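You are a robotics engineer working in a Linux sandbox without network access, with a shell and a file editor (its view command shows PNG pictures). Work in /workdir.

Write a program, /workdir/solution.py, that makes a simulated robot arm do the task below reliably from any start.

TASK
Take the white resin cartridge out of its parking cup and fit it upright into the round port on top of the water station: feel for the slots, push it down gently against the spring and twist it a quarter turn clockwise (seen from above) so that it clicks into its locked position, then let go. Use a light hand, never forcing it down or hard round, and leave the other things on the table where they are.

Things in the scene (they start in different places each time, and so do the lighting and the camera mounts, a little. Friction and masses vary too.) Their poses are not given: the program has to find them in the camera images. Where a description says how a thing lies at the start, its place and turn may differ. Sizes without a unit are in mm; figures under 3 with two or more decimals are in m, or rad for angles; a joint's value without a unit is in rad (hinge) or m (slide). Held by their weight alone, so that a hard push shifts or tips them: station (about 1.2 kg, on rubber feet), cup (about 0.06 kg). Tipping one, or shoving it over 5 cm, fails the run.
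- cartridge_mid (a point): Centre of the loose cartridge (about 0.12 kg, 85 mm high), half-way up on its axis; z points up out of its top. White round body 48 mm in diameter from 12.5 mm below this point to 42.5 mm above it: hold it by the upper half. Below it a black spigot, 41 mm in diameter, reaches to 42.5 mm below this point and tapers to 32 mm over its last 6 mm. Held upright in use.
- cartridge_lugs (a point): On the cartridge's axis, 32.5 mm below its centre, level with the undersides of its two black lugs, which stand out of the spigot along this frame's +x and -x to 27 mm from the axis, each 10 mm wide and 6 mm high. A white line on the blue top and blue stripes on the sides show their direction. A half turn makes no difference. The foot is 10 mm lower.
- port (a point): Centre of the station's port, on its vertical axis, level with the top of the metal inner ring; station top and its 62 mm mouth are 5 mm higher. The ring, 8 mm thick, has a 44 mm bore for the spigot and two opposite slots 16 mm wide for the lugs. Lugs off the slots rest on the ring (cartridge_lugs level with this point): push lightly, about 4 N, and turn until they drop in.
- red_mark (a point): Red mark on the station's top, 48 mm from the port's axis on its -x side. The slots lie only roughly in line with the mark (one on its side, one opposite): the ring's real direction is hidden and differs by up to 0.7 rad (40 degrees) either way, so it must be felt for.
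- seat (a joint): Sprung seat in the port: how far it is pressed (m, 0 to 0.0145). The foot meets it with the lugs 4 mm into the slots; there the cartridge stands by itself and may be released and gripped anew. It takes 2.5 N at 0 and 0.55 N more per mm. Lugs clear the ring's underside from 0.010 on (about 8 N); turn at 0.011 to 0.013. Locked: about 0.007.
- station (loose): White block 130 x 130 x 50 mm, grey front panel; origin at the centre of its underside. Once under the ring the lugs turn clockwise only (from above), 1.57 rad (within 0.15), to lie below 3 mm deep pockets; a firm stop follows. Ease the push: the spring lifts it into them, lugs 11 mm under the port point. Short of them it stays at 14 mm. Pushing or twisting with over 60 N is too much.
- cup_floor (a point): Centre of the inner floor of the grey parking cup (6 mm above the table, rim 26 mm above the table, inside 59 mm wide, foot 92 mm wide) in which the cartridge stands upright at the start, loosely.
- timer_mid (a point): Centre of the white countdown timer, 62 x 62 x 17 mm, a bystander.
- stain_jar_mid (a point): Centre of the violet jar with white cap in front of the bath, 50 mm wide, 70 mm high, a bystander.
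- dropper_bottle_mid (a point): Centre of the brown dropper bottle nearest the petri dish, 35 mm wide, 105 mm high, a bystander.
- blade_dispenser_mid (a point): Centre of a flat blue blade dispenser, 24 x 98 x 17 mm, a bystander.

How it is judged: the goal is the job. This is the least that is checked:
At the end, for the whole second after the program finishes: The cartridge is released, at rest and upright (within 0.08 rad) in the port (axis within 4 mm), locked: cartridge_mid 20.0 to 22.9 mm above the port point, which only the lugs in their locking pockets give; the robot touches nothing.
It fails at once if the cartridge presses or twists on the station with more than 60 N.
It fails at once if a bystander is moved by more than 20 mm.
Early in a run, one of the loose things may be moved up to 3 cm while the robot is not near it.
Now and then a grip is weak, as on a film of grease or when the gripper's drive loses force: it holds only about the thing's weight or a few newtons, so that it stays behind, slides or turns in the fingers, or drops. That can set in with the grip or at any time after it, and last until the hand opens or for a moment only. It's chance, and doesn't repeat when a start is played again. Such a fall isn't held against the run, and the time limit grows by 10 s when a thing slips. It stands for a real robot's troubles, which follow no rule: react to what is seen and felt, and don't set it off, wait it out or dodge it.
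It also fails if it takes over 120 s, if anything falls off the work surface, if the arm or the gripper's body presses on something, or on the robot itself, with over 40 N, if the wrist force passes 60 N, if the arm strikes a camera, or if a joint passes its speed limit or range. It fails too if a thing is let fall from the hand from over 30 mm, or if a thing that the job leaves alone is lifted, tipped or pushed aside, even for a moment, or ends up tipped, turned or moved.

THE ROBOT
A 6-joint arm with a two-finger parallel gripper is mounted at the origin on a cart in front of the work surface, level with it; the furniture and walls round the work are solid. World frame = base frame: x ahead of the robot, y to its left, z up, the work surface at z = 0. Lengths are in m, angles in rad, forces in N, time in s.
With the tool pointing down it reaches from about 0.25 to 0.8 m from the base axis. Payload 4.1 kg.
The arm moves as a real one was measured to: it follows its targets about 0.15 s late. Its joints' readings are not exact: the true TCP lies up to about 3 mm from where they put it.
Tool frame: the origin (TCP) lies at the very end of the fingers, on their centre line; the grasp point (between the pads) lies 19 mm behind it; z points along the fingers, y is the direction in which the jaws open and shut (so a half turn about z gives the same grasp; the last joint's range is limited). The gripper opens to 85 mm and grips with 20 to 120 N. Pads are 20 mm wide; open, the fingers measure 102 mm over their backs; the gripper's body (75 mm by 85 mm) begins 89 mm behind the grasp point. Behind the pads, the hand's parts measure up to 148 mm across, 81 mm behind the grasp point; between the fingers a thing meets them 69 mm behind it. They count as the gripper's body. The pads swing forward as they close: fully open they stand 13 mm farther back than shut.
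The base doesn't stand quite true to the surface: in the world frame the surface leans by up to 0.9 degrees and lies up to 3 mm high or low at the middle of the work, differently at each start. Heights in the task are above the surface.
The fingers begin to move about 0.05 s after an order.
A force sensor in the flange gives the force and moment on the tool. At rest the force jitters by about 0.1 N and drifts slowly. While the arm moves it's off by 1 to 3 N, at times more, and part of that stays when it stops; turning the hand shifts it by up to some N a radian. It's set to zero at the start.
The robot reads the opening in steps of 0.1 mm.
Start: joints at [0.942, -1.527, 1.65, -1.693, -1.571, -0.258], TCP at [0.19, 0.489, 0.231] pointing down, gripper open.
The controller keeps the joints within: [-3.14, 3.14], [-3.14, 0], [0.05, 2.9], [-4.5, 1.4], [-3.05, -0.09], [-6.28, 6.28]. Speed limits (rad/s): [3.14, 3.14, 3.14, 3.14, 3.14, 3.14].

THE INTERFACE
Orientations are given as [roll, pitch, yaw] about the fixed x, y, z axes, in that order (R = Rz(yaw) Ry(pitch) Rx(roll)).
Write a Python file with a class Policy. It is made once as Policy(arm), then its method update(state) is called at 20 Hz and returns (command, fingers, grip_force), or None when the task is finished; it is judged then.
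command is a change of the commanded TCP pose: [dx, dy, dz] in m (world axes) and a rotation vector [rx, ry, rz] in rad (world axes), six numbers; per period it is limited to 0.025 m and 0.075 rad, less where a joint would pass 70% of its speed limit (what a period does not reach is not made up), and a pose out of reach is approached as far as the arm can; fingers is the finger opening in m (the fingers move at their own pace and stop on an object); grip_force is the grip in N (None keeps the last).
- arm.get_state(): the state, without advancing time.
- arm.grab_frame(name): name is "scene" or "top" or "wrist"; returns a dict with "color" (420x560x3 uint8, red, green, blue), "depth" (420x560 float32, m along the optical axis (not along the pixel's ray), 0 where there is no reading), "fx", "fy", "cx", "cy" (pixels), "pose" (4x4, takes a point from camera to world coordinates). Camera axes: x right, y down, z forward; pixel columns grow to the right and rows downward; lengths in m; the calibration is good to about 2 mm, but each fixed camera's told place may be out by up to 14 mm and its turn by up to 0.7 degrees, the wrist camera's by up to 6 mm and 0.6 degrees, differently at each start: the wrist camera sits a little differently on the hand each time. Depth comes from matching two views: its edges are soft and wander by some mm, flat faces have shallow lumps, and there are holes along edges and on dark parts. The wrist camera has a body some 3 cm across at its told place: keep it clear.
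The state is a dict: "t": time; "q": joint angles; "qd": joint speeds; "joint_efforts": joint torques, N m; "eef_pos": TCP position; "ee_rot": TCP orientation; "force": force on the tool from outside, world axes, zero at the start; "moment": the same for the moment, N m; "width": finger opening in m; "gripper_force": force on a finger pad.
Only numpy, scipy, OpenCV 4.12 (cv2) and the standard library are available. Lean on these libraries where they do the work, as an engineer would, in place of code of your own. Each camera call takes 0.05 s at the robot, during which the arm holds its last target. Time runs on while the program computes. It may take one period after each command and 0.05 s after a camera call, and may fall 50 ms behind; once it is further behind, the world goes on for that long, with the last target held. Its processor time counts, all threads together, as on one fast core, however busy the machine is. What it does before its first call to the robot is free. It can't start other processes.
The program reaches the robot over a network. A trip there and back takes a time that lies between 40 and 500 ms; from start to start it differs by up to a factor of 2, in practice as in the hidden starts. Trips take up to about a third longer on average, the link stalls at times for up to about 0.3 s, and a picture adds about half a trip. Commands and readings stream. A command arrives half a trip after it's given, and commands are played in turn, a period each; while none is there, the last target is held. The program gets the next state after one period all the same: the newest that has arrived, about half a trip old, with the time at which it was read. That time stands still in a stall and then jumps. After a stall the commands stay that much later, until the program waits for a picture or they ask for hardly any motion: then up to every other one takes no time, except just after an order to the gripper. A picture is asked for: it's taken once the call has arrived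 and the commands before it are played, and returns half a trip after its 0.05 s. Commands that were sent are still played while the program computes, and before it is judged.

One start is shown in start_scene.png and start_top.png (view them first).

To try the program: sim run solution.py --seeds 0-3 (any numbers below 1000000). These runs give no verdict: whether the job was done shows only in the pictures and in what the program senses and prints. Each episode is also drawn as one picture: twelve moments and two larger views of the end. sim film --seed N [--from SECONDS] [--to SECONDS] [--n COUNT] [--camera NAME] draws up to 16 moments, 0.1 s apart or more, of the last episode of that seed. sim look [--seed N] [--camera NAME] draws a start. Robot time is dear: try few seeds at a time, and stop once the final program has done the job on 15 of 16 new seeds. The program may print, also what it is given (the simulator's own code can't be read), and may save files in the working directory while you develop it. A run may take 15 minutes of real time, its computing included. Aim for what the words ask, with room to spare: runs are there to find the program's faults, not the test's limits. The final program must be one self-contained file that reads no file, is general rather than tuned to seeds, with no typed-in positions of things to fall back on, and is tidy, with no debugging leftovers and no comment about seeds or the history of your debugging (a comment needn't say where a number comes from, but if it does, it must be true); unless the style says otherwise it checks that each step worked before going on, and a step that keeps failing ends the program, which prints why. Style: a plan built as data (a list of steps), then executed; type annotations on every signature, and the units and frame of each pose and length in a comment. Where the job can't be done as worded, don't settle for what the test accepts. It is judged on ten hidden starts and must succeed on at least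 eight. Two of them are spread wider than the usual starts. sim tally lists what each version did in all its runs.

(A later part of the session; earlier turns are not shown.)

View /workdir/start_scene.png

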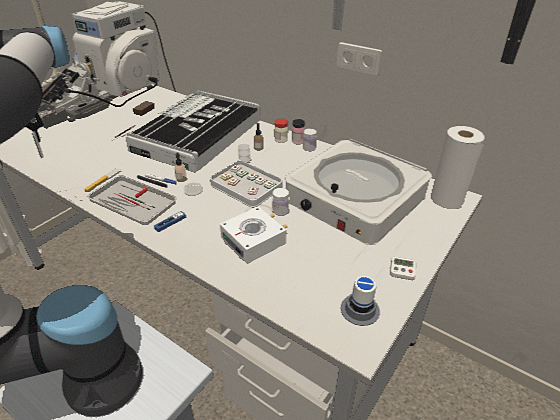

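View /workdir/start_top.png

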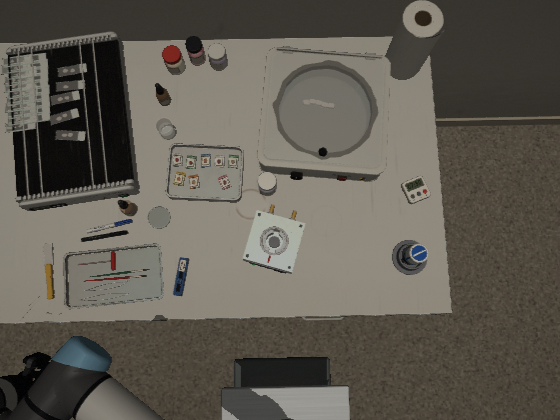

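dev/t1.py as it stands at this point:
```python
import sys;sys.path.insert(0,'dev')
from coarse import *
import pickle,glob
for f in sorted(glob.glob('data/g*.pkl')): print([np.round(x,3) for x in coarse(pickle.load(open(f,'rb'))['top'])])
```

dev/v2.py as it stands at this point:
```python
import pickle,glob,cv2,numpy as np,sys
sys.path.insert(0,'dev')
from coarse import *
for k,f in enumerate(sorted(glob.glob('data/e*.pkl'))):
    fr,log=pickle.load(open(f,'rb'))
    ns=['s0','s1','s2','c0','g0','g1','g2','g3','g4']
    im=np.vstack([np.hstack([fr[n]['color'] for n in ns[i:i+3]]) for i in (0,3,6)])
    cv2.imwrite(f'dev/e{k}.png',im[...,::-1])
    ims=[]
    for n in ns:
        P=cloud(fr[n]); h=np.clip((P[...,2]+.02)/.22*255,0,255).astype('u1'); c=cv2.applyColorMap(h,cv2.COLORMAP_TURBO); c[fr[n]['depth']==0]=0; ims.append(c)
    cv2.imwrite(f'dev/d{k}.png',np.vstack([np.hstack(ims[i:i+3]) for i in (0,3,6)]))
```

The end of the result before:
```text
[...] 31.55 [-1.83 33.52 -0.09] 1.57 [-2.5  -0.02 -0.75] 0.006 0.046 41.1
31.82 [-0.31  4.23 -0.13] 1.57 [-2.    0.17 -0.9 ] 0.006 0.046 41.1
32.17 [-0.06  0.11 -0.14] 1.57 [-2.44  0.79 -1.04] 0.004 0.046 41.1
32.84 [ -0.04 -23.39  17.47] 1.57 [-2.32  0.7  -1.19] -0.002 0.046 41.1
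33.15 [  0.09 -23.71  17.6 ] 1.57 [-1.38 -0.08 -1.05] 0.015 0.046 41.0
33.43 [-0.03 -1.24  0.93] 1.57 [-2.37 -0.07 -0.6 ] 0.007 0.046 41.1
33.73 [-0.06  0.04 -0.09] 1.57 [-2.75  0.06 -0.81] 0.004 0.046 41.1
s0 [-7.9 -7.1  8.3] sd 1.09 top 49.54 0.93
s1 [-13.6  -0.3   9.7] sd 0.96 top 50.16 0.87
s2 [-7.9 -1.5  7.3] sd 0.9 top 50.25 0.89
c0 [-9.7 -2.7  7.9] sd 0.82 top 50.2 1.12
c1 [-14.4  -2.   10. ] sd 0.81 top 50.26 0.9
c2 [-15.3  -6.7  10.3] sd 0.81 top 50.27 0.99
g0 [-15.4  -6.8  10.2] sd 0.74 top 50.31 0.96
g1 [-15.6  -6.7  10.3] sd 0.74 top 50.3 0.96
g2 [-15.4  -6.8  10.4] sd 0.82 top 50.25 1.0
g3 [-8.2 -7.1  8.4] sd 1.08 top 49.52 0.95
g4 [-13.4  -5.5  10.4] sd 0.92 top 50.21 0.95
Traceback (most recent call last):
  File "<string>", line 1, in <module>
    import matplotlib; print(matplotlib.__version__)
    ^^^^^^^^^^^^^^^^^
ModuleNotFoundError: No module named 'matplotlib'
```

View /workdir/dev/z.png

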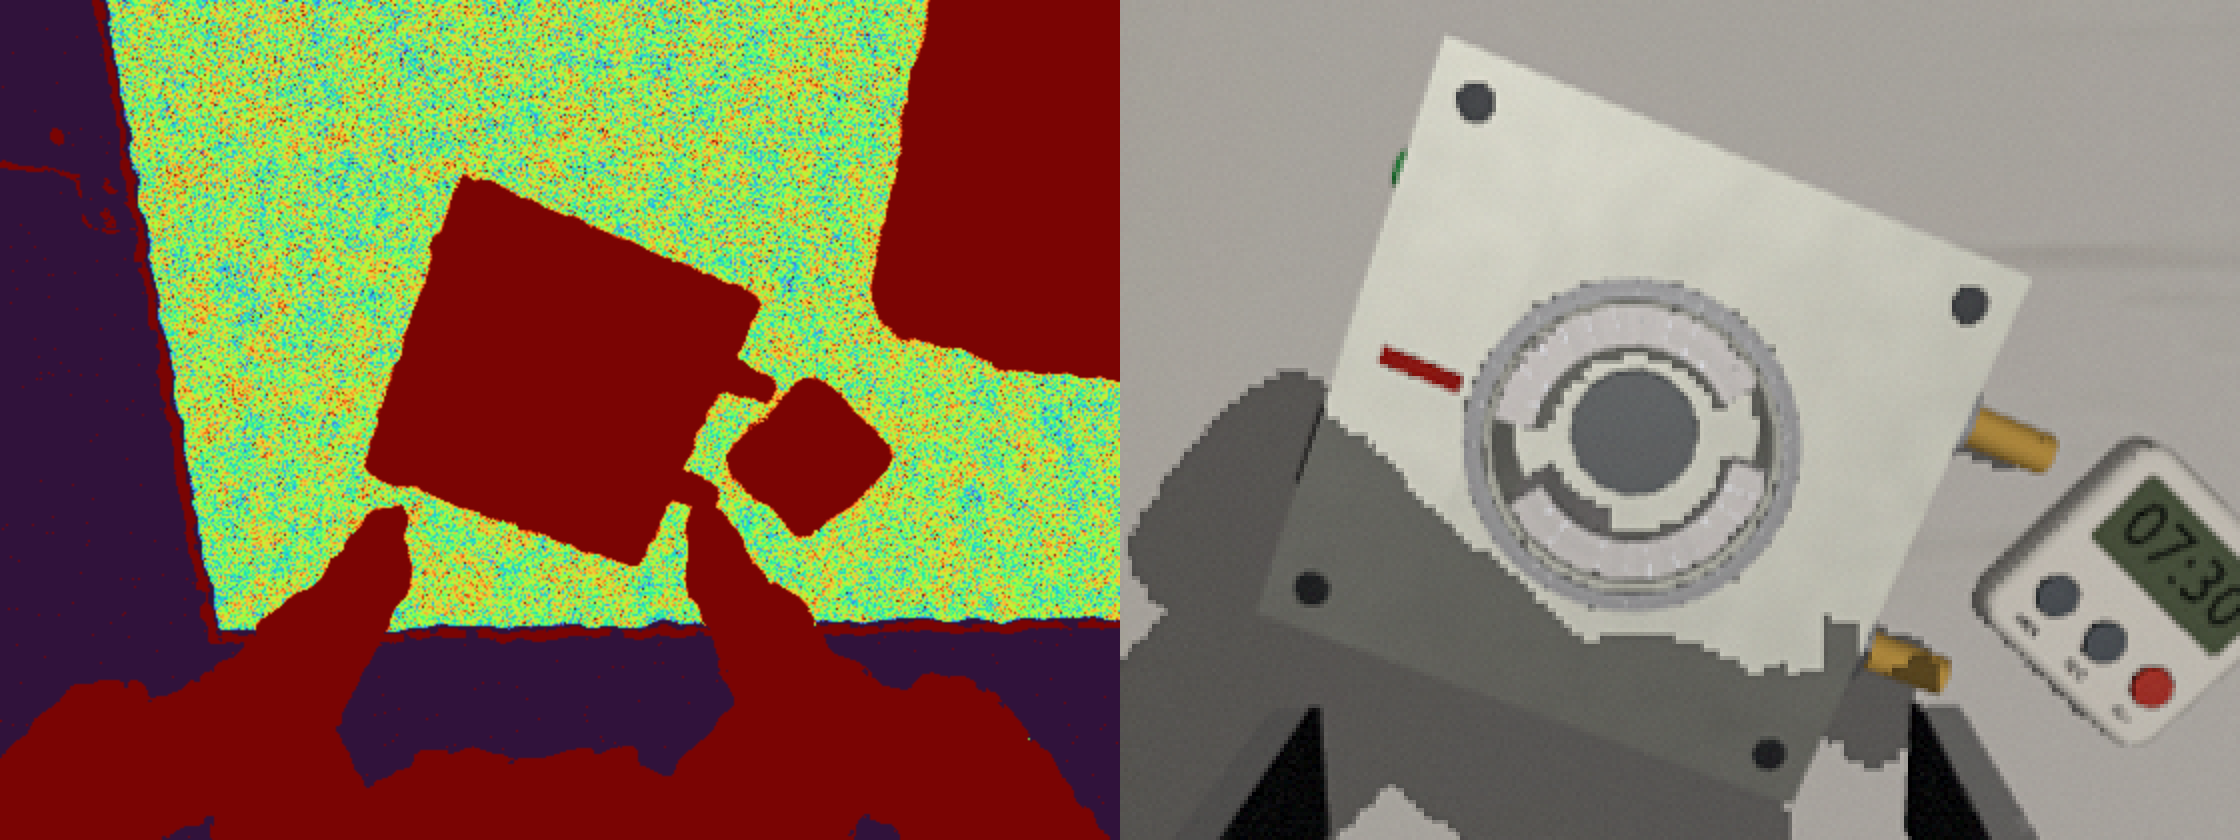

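```bash
cd /workdir; cat > solution.py <<'E'
"""Fit the resin cartridge into the bayonet port of the water station.

Units: m, rad, N, N m, s.  Frames:
  world  the robot's base frame;
  bench  the world frame tilted and lifted so that z = 0 is the work surface, as the wrist camera
         measures it (the world frame until then).  Poses are in it unless a comment says otherwise;
  hand   origin at the TCP, bench axes turned by the hand's yaw (so z points up).
The job is the list PLAN at the end of the file; Policy executes it.
"""
from __future__ import annotations

from collections import deque
from dataclasses import dataclass, field
from functools import cached_property
from itertools import permutations
from typing import Any, Callable, Generator, Optional

import cv2
import numpy as np
from scipy.optimize import least_squares
from scipy.spatial.transform import Rotation

Array = np.ndarray
# Yields one command per period: change of TCP position (m) and rotation vector (rad), world axes.
Motion = Generator[Array, None, Any]

PERIOD = 0.05               # s
UP = np.array([0.0, 0.0, 1.0])

# The things.
STATION_HEIGHT = 0.050      # m, its top above the surface
STATION_HALF = 0.065        # m, half its side
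SCREW_OFFSET = 0.054        # m, the corner screws from the port's axis, along each side
MARK_RADIUS = 0.048         # m, the red mark from the port's axis
RING_DEPTH = 0.005          # m, the ring's top below the station's top
CARTRIDGE_HEIGHT = 0.085    # m
CARTRIDGE_WEIGHT = 1.2      # N
TOP_TO_LUGS = 0.075         # m, the cartridge's top above its lugs' undersides
SLOT_SPREAD = 0.7           # rad, the most that the slots differ from the mark
SLOT_PLAY = 0.11            # rad, the lugs' play either side of the middle of the slots
LOCK_TURN = np.pi / 2       # rad, clockwise from the slots to the pockets
# Depths of the lugs' undersides below the ring's top, m.
IN_SLOTS_DEPTH = 0.0025     # in the slots, still short of the seat
SEAT_DEPTH = 0.004
TURN_DEPTH = 0.016
LOCKED_DEPTH = 0.011
DEPTH_TOLERANCE = 0.0015

# The hand.
LOOK_HEIGHT = 0.14          # m, TCP above the surface for pictures
GRIP_DEPTH = 0.038          # m, TCP below the cartridge's top
OPENING = 0.068             # m, between the pads when the hand is round the cartridge
GRIP_FORCE = 40.0           # N
FEEL_FORCE = 4.0            # N, push on the ring
COMPLIANCE = 0.0001         # m/N, vertical give of arm and grip together
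CREEP_LEAD = 0.0007         # m, how far the target may run ahead of the TCP near a hard contact
TORQUE_LIMIT = 0.35         # N m, about the vertical
MAX_FAILURES = 4            # of one step


class StepFailed(Exception):
    """A step's check did not hold."""


def require(condition: bool, reason: str) -> None:
    if not condition:
        raise StepFailed(reason)


# ---------------------------------------------------------------------------------- geometry

def wrap(angle: float, period: float = np.pi) -> float:
    """The angle (rad) brought to within half a period of zero."""
    return (angle + period / 2) % period - period / 2


def turned(vector: Array, yaw: float) -> Array:
    """3-vectors turned by yaw (rad) about z."""
    return Rotation.from_euler("z", yaw).apply(vector)


def at_height(point: Array, z: float) -> Array:
    """The point (m) with its height replaced by z (m)."""
    return np.array([point[0], point[1], z])


def make_pose(position: Array, rotation: Rotation) -> Array:
    """4x4 pose from a position (m) and a rotation."""
    pose = np.eye(4)
    pose[:3, :3], pose[:3, 3] = rotation.as_matrix(), position
    return pose


def transform(pose: Array, points: Array) -> Array:
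    """Points (m) taken through a 4x4 pose."""
    return points @ pose[:3, :3].T + pose[:3, 3]


def pointing_down(yaw: float) -> Rotation:
    """Tool orientation with the fingers straight down, at a yaw (rad)."""
    return Rotation.from_euler("xyz", [np.pi, 0.0, yaw])


@dataclass(frozen=True)
class Plane:
    point: Array    # m
    normal: Array   # unit, upward

    @staticmethod
    def fit(points: Array) -> Plane:
        centre = points.mean(axis=0)
        normal = np.linalg.eigh(np.cov(points.T))[1][:, 0]
        return Plane(centre, normal * np.sign(normal[2]))

    def height(self, points: Array) -> Array:
        """Distance (m) of points above the plane."""
        return (points - self.point) @ self.normal


# -------------------------------------------------------------------------------- perception

@dataclass
class Shot:
    """One camera picture."""
    frame: dict[str, Any]
    pose: Array     # 4x4, camera to bench, m

    @cached_property
    def rays(self) -> Array:
        """Per pixel, the direction of its ray, scaled to 1 m along the optical axis."""
        f = self.frame
        v, u = np.indices(f["depth"].shape)
        camera = np.stack([(u - f["cx"]) / f["fx"], (v - f["cy"]) / f["fy"], np.ones(u.shape)], -1)
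        return camera @ self.pose[:3, :3].T

    @cached_property
    def points(self) -> Array:
        """Per pixel, the point seen (m); NaN where there is no depth."""
        depth = np.where(self.frame["depth"] > 0, self.frame["depth"], np.nan)
        return self.pose[:3, 3] + self.rays * depth[..., None]

    @cached_property
    def surface(self) -> Plane:
        """The work surface."""
        points = self.points[::4, ::4].reshape(-1, 3)
        points = points[np.isfinite(points[:, 2]) & (points[:, 0] > 0.2)]
        plane = Plane(np.zeros(3), UP)
        for band in (0.035, 0.02, 0.01, 0.005, 0.003, 0.002):     # m
            near = np.abs(plane.height(points)) < band
            require(near.sum() > 200, "the work surface is not in view")
            plane = Plane.fit(points[near])
        return plane

    @cached_property
    def heights(self) -> Array:
        """Per pixel, the height above the work surface (m)."""
        return self.surface.height(self.points)

    def tinted(self, channel: int, other: int) -> Array:
        """Mask of the pixels in which one colour channel clearly outweighs another."""
        color = self.frame["color"].astype(np.int16)
        return color[..., channel] > 1.9 * color[..., other] + 12

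    def patch(self, mask: Array, plane: Plane) -> tuple[Array, float]:
        """Centre (m) and area (m^2) of the masked pixels, taken to lie on the plane."""
        rays, eye = self.rays[mask], self.pose[:3, 3]
        standoff = plane.height(eye)
        depth = -standoff / (rays @ plane.normal)
        areas = depth ** 3 / (abs(standoff) * self.frame["fx"] * self.frame["fy"])
        return eye + np.average(rays * depth[:, None], axis=0, weights=areas), float(areas.sum())

    def clutter(self) -> Array:
        """Points (m) on the tops of things that a low hand or cartridge could meet."""
        unevenness = cv2.morphologyEx(self.frame["depth"], cv2.MORPH_GRADIENT, np.ones((3, 3)))
        solid = (unevenness < 0.006) & (self.heights > 0.035) & (self.heights < 0.125)
        return self.points[solid][::5]


def blobs(mask: Array, min_pixels: int) -> list[Array]:
    """Masks of the connected parts of a mask."""
    _, labels, stats, _ = cv2.connectedComponentsWithStats(mask.astype(np.uint8), connectivity=4)
    return [labels == i for i in np.flatnonzero(stats[:, cv2.CC_STAT_AREA] >= min_pixels) if i]


def spot_station(shot: Shot) -> Array:
    """Rough place (m) of the port from above: a hollow in a small square at the station's height."""
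    pixel = (shot.pose[2, 3] - STATION_HEIGHT) / shot.frame["fx"]       # m
    reach = int(0.12 / pixel)
    radius = np.hypot(*np.mgrid[-reach:reach + 1, -reach:reach + 1]) * pixel
    zones = ((0.0, 0.02, -0.5), (0.038, 0.06, 1.0), (0.095, 0.11, -1.0))  # from, to (m), weight
    kernel = np.zeros(radius.shape, np.float32)
    for inner, outer, weight in zones:
        zone = (radius >= inner) & (radius < outer)
        kernel[zone] = weight / zone.sum()
    level = np.abs(shot.heights - STATION_HEIGHT) < 0.01
    score = cv2.filter2D(level.astype(np.float32), -1, kernel)
    score[~(np.hypot(shot.points[..., 0], shot.points[..., 1]) < 0.85)] = 0
    require(score.max() > 0.55, "the top camera does not see the station")
    return shot.points[np.unravel_index(score.argmax(), score.shape)]


def spot_cartridge(shot: Shot) -> Optional[Array]:
    """Rough place (m) of a standing cartridge from above: the largest raised blue patch."""
    blue = shot.tinted(2, 0) & (shot.heights > 0.06) & (shot.heights < 0.15)
    joined = cv2.dilate(blue.astype(np.uint8), np.ones((5, 5)))
    patches = [shot.points[part & blue] for part in blobs(joined, 100)]
    return np.median(max(patches, key=len), axis=0) if patches else None


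@dataclass(frozen=True)
class Station:
    centre: Array   # m, the port's axis at the level of the station's top
    mark: float     # rad, direction from the port to the red mark


def see_station(shot: Shot, near: Array, known_mark: Optional[float] = None) -> Station:
    """The station's pose from the corner screws in a wrist picture; near (m) is its rough place."""
    around = np.linalg.norm(shot.points[..., :2] - near[:2], axis=-1) < 0.16
    level = around & (np.abs(shot.heights - STATION_HEIGHT) < 0.003)
    require(level.sum() > 2000, "the wrist camera does not see the station")
    top = Plane(shot.surface.point + np.median(shot.heights[level]) * shot.surface.normal,
                shot.surface.normal)
    face = cv2.morphologyEx(level.astype(np.uint8), cv2.MORPH_CLOSE, np.ones((13, 13))) > 0

    grey = cv2.cvtColor(shot.frame["color"], cv2.COLOR_RGB2GRAY)
    background = cv2.morphologyEx(grey, cv2.MORPH_CLOSE,
                                  cv2.getStructuringElement(cv2.MORPH_ELLIPSE, (17, 17)))
    red = shot.tinted(0, 1) & face
    spots = [shot.patch(part, top) for part in blobs((grey < 0.62 * background) & face & ~red, 25)]
    screws = [centre for centre, area in spots if 25e-6 < area < 75e-6]

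    # Each two screws a side apart propose a square; the right one covers most of the top face.
    corners = SCREW_OFFSET * np.array([[1, 1, 0], [-1, 1, 0], [-1, -1, 0], [1, -1, 0]])
    face_points = shot.points[level][::7]
    proposals = []
    for a, b in permutations(screws, 2):
        if abs(np.linalg.norm(b - a) - 2 * SCREW_OFFSET) < 0.004:
            yaw = np.arctan2(b[1] - a[1], b[0] - a[0])
            centre = (a + b) / 2 + np.cross(top.normal, b - a) / 2
            local = turned(face_points - centre, -yaw)[:, :2]
            proposals.append(((np.abs(local).max(axis=1) < STATION_HALF).sum(), centre, yaw))
    require(bool(proposals), "the station's screws are not in view")
    covered, centre, yaw = max(proposals, key=lambda proposal: proposal[0])
    require(covered > 300, "the screws in view are not the station's")
    agreeing = [(c, y) for _, c, y in proposals if np.linalg.norm(c - centre) < 0.003]
    centre = np.mean([c for c, _ in agreeing], axis=0)
    yaw += np.mean([wrap(y - yaw, np.pi / 2) for _, y in agreeing])

    mark = known_mark
    for part in blobs(red, 12):
        offset = shot.patch(part, top)[0] - centre
        if abs(np.linalg.norm(offset) - MARK_RADIUS) < 0.008:
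            mark = np.arctan2(offset[1], offset[0])
    require(mark is not None, "the red mark is not in view")
    return Station(centre, mark + wrap(yaw - mark, np.pi / 2))


@dataclass(frozen=True)
class Cartridge:
    top: Array      # m, centre of its top face
    lugs: float     # rad, direction of the white line and the lugs (a half turn is the same)
    tilt: float     # rad, of its axis from the vertical


def see_cartridge(shot: Shot) -> Optional[Cartridge]:
    """The cartridge's pose from the two blue half discs on its top in a wrist picture."""
    halves = []
    for part in blobs(shot.tinted(2, 0), 150):
        core = shot.points[cv2.erode(part.astype(np.uint8), np.ones((5, 5))) > 0]
        core = core[core[:, 2] > 0.05]
        if len(core) > 40:
            halves.append((part, core))
    for (first, first_core), (second, second_core) in permutations(halves, 2):
        face = Plane.fit(np.vstack([first_core, second_core]))
        (a, area_a), (b, area_b) = shot.patch(first, face), shot.patch(second, face)
        if 0.017 < np.linalg.norm(b - a) < 0.025 and 400e-6 < area_a <= area_b < 750e-6:
            return Cartridge((a + b) / 2, wrap(np.arctan2(b[1] - a[1], b[0] - a[0]) + np.pi / 2),
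                             float(np.arccos(face.normal[2])))
    return None


def fit_mount(shots: list[Shot], ports: list[Array]) -> tuple[Array, Plane, float]:
    """Correct the wrist camera's mount so that pictures from several yaws agree.

    ports (m) are the port's centre as each shot saw it.  Returns the correction (4x4, camera
    frame, m), the plane through the port that is parallel to the surface, and the misfit (m).
    """
    in_camera = [(transform(np.linalg.inv(shot.pose), port), shot.surface.normal @ shot.pose[:3, :3])
                 for shot, port in zip(shots, ports)]

    def correction(x: Array) -> Array:
        return make_pose(x[:3], Rotation.from_rotvec(x[3:]))

    def sightings(x: Array) -> tuple[Array, Array]:
        poses = [shot.pose @ correction(x) for shot in shots]
        return (np.array([transform(pose, port) for pose, (port, _) in zip(poses, in_camera)]),
                np.array([pose[:3, :3] @ normal for pose, (_, normal) in zip(poses, in_camera)]))

    def residuals(x: Array) -> Array:
        places, normals = sightings(x)
        return np.concatenate([(places - places.mean(axis=0)).ravel() / 0.0002,     # m
                               (normals - normals.mean(axis=0)).ravel() / 0.0005,   # rad
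                               x[:3] / 0.003, x[3:] / 0.006])                       # m, rad

    best = least_squares(residuals, np.zeros(6), x_scale=0.003).x
    places, normals = sightings(best)
    normal = normals.mean(axis=0)
    misfit = float(np.linalg.norm(places - places.mean(axis=0), axis=1).max())
    return correction(best), Plane(places.mean(axis=0), normal / np.linalg.norm(normal)), misfit
E
cat > dev/t3.py <<'E'
import sys;sys.path.insert(0,'.')
from solution import *
import pickle,glob,time
np.set_printoptions(precision=2,suppress=True)
for f in sorted(glob.glob('data/g*.pkl')):
    fr=pickle.load(open(f,'rb'))['top']; s=Shot(fr,fr['pose']); print(spot_station(s)*1e3,spot_cartridge(s)*1e3)
for k,f in enumerate(sorted(glob.glob('data/e*.pkl'))):
    fr,log=pickle.load(open(f,'rb'))
    near=fr['s1']['st']['eef_pos']+[.04,0,0]
    sh=[Shot(fr[n],fr[n]['pose']) for n in('s0','s1','s2')]
    st=[see_station(s,near) for s in sh]
    C,pl,mis=fit_mount(sh,[s.centre for s in st]); print(C[:3,3]*1e3,Rotation.from_matrix(C[:3,:3]).as_rotvec()*1e3,pl.point*1e3,pl.normal*1e3,mis*1e3)
    for n in fr:
        t=time.process_time();s=Shot(fr[n],fr[n]['pose']@C)
        try: x=see_station(s,near,0.); print(n,'station',x.centre*1e3,round(x.mark,3))
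        except StepFailed as e: print(n,e)
        c=see_cartridge(s)
        if c: print(n,'    cart',c.top*1e3,round(c.lugs,3),round(c.tilt,3),(c.top-fr[n]['st']['eef_pos'])*1e3,round(time.process_time()-t,2))
E
sed -i 's/^    # Each two screws/    import os\n    if os.environ.get("DBG"): print([round(a*1e6) for c,a in spots],[round(np.linalg.norm(a-b)*1e3,1) for a,b in permutations(screws,2) if a[0]<b[0]])  #DBG\n&/' solution.py; DBG=1 OPENBLAS_NUM_THREADS=1 python3 dev/t3.py; sed -i '/^    import os/d;/#DBG/d' solution.py
```

```text
[ 532.35 -317.09   32.14] [518.6  208.78 101.06]
[ 519.63 -270.92   32.96] [506.68  47.58  96.79]
[ 489.04 -245.26   26.45] [420.23  32.5   86.64]
[478.63 162.87  24.43] [487.08 -12.54  81.49]
[494.1   13.78  17.68] [ 437.89 -189.06   80.83]
[511.52  67.93  19.24] [468.21 -69.89  78.01]
[50, 48, 47, 57, 46] [np.float64(110.7), np.float64(139.0), np.float64(156.6), np.float64(110.9), np.float64(156.7), np.float64(119.0), np.float64(110.8), np.float64(78.7), np.float64(110.6), np.float64(32.2)]
[48, 50, 29, 37, 51, 47] [np.float64(110.4), np.float64(109.3), np.float64(32.9), np.float64(100.7), np.float64(108.8), np.float64(80.1), np.float64(110.9), np.float64(156.7), np.float64(130.9), np.float64(52.7), np.float64(156.7), np.float64(111.0), np.float64(78.9), np.float64(66.9), np.float64(110.9)]
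[50, 47, 79, 89, 45] [np.float64(110.8), np.float64(110.9), np.float64(156.7)]
[-2.48 -2.83 -0.75] [1.27 8.54 2.75] [ 520.42 -282.82   51.9 ] [  1.91  -4.57 999.99] 0.15441593289512714
[50, 48, 47, 57, 46] [np.float64(110.7), np.float64(139.0), np.float64(156.6), np.float64(110.9), np.float64(156.7), np.float64(119.0), np.float64(110.8), np.float64(78.7), np.float64(110.6), np.float64(32.2)]
s0 station [ 520.39 -282.79   51.85] 2.766
[48, 50, 29, 37, 51, 47] [np.float64(110.4), np.float64(109.3), np.float64(32.9), np.float64(100.7), np.float64(108.8), np.float64(80.1), np.float64(110.9), np.float64(156.7), np.float64(130.9), np.float64(52.7), np.float64(156.7), np.float64(111.0), np.float64(78.9), np.float64(66.9), np.float64(110.9)]
s1 station [ 520.42 -282.88   51.81] 2.766
[50, 47, 79, 89, 45] [np.float64(110.8), np.float64(110.9), np.float64(156.7)]
s2 station [ 520.44 -282.77   52.05] 2.767
c0 the wrist camera does not see the station
c1 the wrist camera does not see the station
c2 the wrist camera does not see the station
g0 the wrist camera does not see the station
g1 the wrist camera does not see the station
g2 the wrist camera does not see the station
[49, 49, 22, 46] [np.float64(110.7), np.float64(110.9), np.float64(156.6)]
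g3 station [ 520.44 -282.83   51.88] 2.766
[50, 48, 43, 40] [np.float64(110.6), np.float64(156.6), np.float64(110.9), np.float64(156.8), np.float64(110.5), np.float64(111.3)]
g4 station [ 520.77 -282.98   52.11] 2.764
Traceback (most recent call last):
  File "/workdir/dev/t3.py", line 11, in <module>
    st=[see_station(s,near) for s in sh]
        ~~~~~~~~~~~^^^^^^^^
  File "/workdir/solution.py", line 220, in see_station
    require(level.sum() > 2000, "the wrist camera does not see the station")
    ~~~~~~~^^^^^^^^^^^^^^^^^^^^^^^^^^^^^^^^^^^^^^^^^^^^^^^^^^^^^^^^^^^^^^^^^
  File "/workdir/solution.py", line 67, in require
    raise StepFailed(reason)
solution.StepFailed: the wrist camera does not see the station
```

```bash
cd /workdir; cat > dev/t4.py <<'E'
import sys;sys.path.insert(0,'.')
from solution import *
import pickle,glob,time
np.set_printoptions(precision=2,suppress=True)
for k,f in enumerate(sorted(glob.glob('data/e*.pkl'))):
    fr,log=pickle.load(open(f,'rb'))
    for n in fr:
        s=Shot(fr[n],fr[n]['pose']); print(n,s.surface.point*1e3,s.surface.normal*1e3,[(b.sum(),round(np.nanmedian(s.points[b][:,2]),3),round(s.patch(b,Plane(np.nanmedian(s.points[b],axis=0),UP))[1]*1e6),s.patch(b,Plane(np.nanmedian(s.points[b],axis=0),UP))[0][:2]*1e3,np.median(fr[n]['color'][b],axis=0)) for b in blobs(s.tinted(2,0),150)])
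E
python3 dev/t4.py
```

```text
s0 [ 533.2  -256.16    1.35] [ 10.8   -3.39 999.94] []
s1 [ 517.47 -183.96    2.57] [  3.42 -13.55 999.9 ] []
s2 [ 531.4  -273.27    1.7 ] [ -7.18  -5.75 999.96] []
c0 [512.57   2.86   3.83] [ -8.88  -5.75 999.94] [(np.int64(1480), np.float64(0.097), 904, array([497.65,  47.23]), array([ 34.,  80., 161.])), (np.int64(231), np.float64(0.015), 354, array([437.36, 221.28]), array([29., 49., 78.]))]
c1 [523.23  22.95   3.77] [  1.42 -13.36 999.91] [(np.int64(1455), np.float64(0.097), 908, array([495.43,  43.53]), array([14., 36., 77.])), (np.int64(816), np.float64(0.019), 1049, array([401.74, 228.64]), array([ 38.,  63., 100.]))]
c2 [497.84  72.97   4.23] [  8.51  -3.26 999.96] [(np.int64(945), np.float64(0.018), 610, array([407.61, 218.66]), array([38., 62., 97.])), (np.int64(1492), np.float64(0.097), 903, array([499.25,  41.35]), array([ 22.,  67., 144.]))]
g0 [487.01  95.28   4.71] [  8.71  -3.   999.96] [(np.int64(3212), np.float64(0.097), 913, array([500.13,  41.84]), array([13., 37., 78.]))]
g1 [489.12  96.77   4.63] [  8.87  -3.1  999.96] [(np.int64(3198), np.float64(0.097), 914, array([500.36,  41.76]), array([14., 37., 80.]))]
g2 [498.49  88.02   4.19] [  8.65  -3.11 999.96] [(np.int64(1008), np.float64(0.018), 652, array([407.19, 219.07]), array([ 40.,  65., 102.])), (np.int64(3199), np.float64(0.18), 914, array([499.94,  41.87]), array([13., 37., 78.]))]
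g3 [ 533.85 -252.07    1.38] [ 10.71  -3.53 999.94] [(np.int64(3192), np.float64(0.18), 913, array([ 521.14, -313.26]), array([14., 38., 80.]))]
g4 [ 523.06 -217.84    1.88] [ 10.6   -3.34 999.94] [(np.int64(3204), np.float64(0.15), 916, array([ 521.12, -273.24]), array([13., 36., 77.]))]
s0 [450.18 146.03   6.7 ] [-37.95   3.59 999.27] [(np.int64(178), np.float64(0.05), 212, array([502.18, -19.82]), array([14., 37., 74.]))]
s1 [486.56 163.49   3.08] [ 13.9    0.16 999.9 ] [(np.int64(237), np.float64(0.01), 180, array([572.9 , 407.09]), array([29., 49., 97.])), (np.int64(1691), np.float64(0.095), 848, array([499.2, -23.6]), array([ 57.,  89., 157.])), (np.int64(197), np.float64(0.015), 215, array([414.47, 282.38]), array([ 43.,  70., 107.]))]
s2 [423.52 160.19   4.12] [  -2.39   -0.17 1000.  ] []
c0 [510.53 -77.06   3.12] [  9.39   2.73 999.95] [(np.int64(1515), np.float64(0.095), 878, array([503.71, -28.37]), array([ 49.,  90., 167.]))]
c1 [518.11 -69.42   2.73] [ 14.29   1.92 999.9 ] [(np.int64(1489), np.float64(0.095), 879, array([497.57, -25.53]), array([ 49.,  84., 154.])), (np.int64(647), np.float64(0.016), 787, array([414.1 , 267.46]), array([42., 65., 99.]))]
c2 [490.88  -4.56   2.91] [ 15.22   6.71 999.86] [(np.int64(1359), np.float64(0.095), 880, array([494.72, -31.76]), array([ 49.,  92., 169.]))]
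g0 [489.31   5.52   2.67] [ 15.3    6.51 999.86] [(np.int64(3190), np.float64(0.095), 909, array([495.1 , -31.45]), array([ 25.,  53., 101.]))]
g1 [492.51   6.64   2.56] [ 15.45   6.53 999.86] [(np.int64(3168), np.float64(0.095), 908, array([495.35, -31.59]), array([ 25.,  53., 103.]))]
g2 [498.28  -1.74   2.76] [ 15.32   6.68 999.86] [(np.int64(3163), np.float64(0.179), 907, array([494.94, -31.43]), array([ 25.,  53., 102.]))]
g3 [456.23 165.12   7.35] [-37.89   6.98 999.26] [(np.int64(3162), np.float64(0.179), 907, array([474.38, 121.51]), array([ 27.,  56., 107.]))]
g4 [443.81 233.78   3.38] [  8.83   6.98 999.94] [(np.int64(3169), np.float64(0.149), 909, array([474.36, 161.46]), array([ 28.,  57., 109.]))]
```

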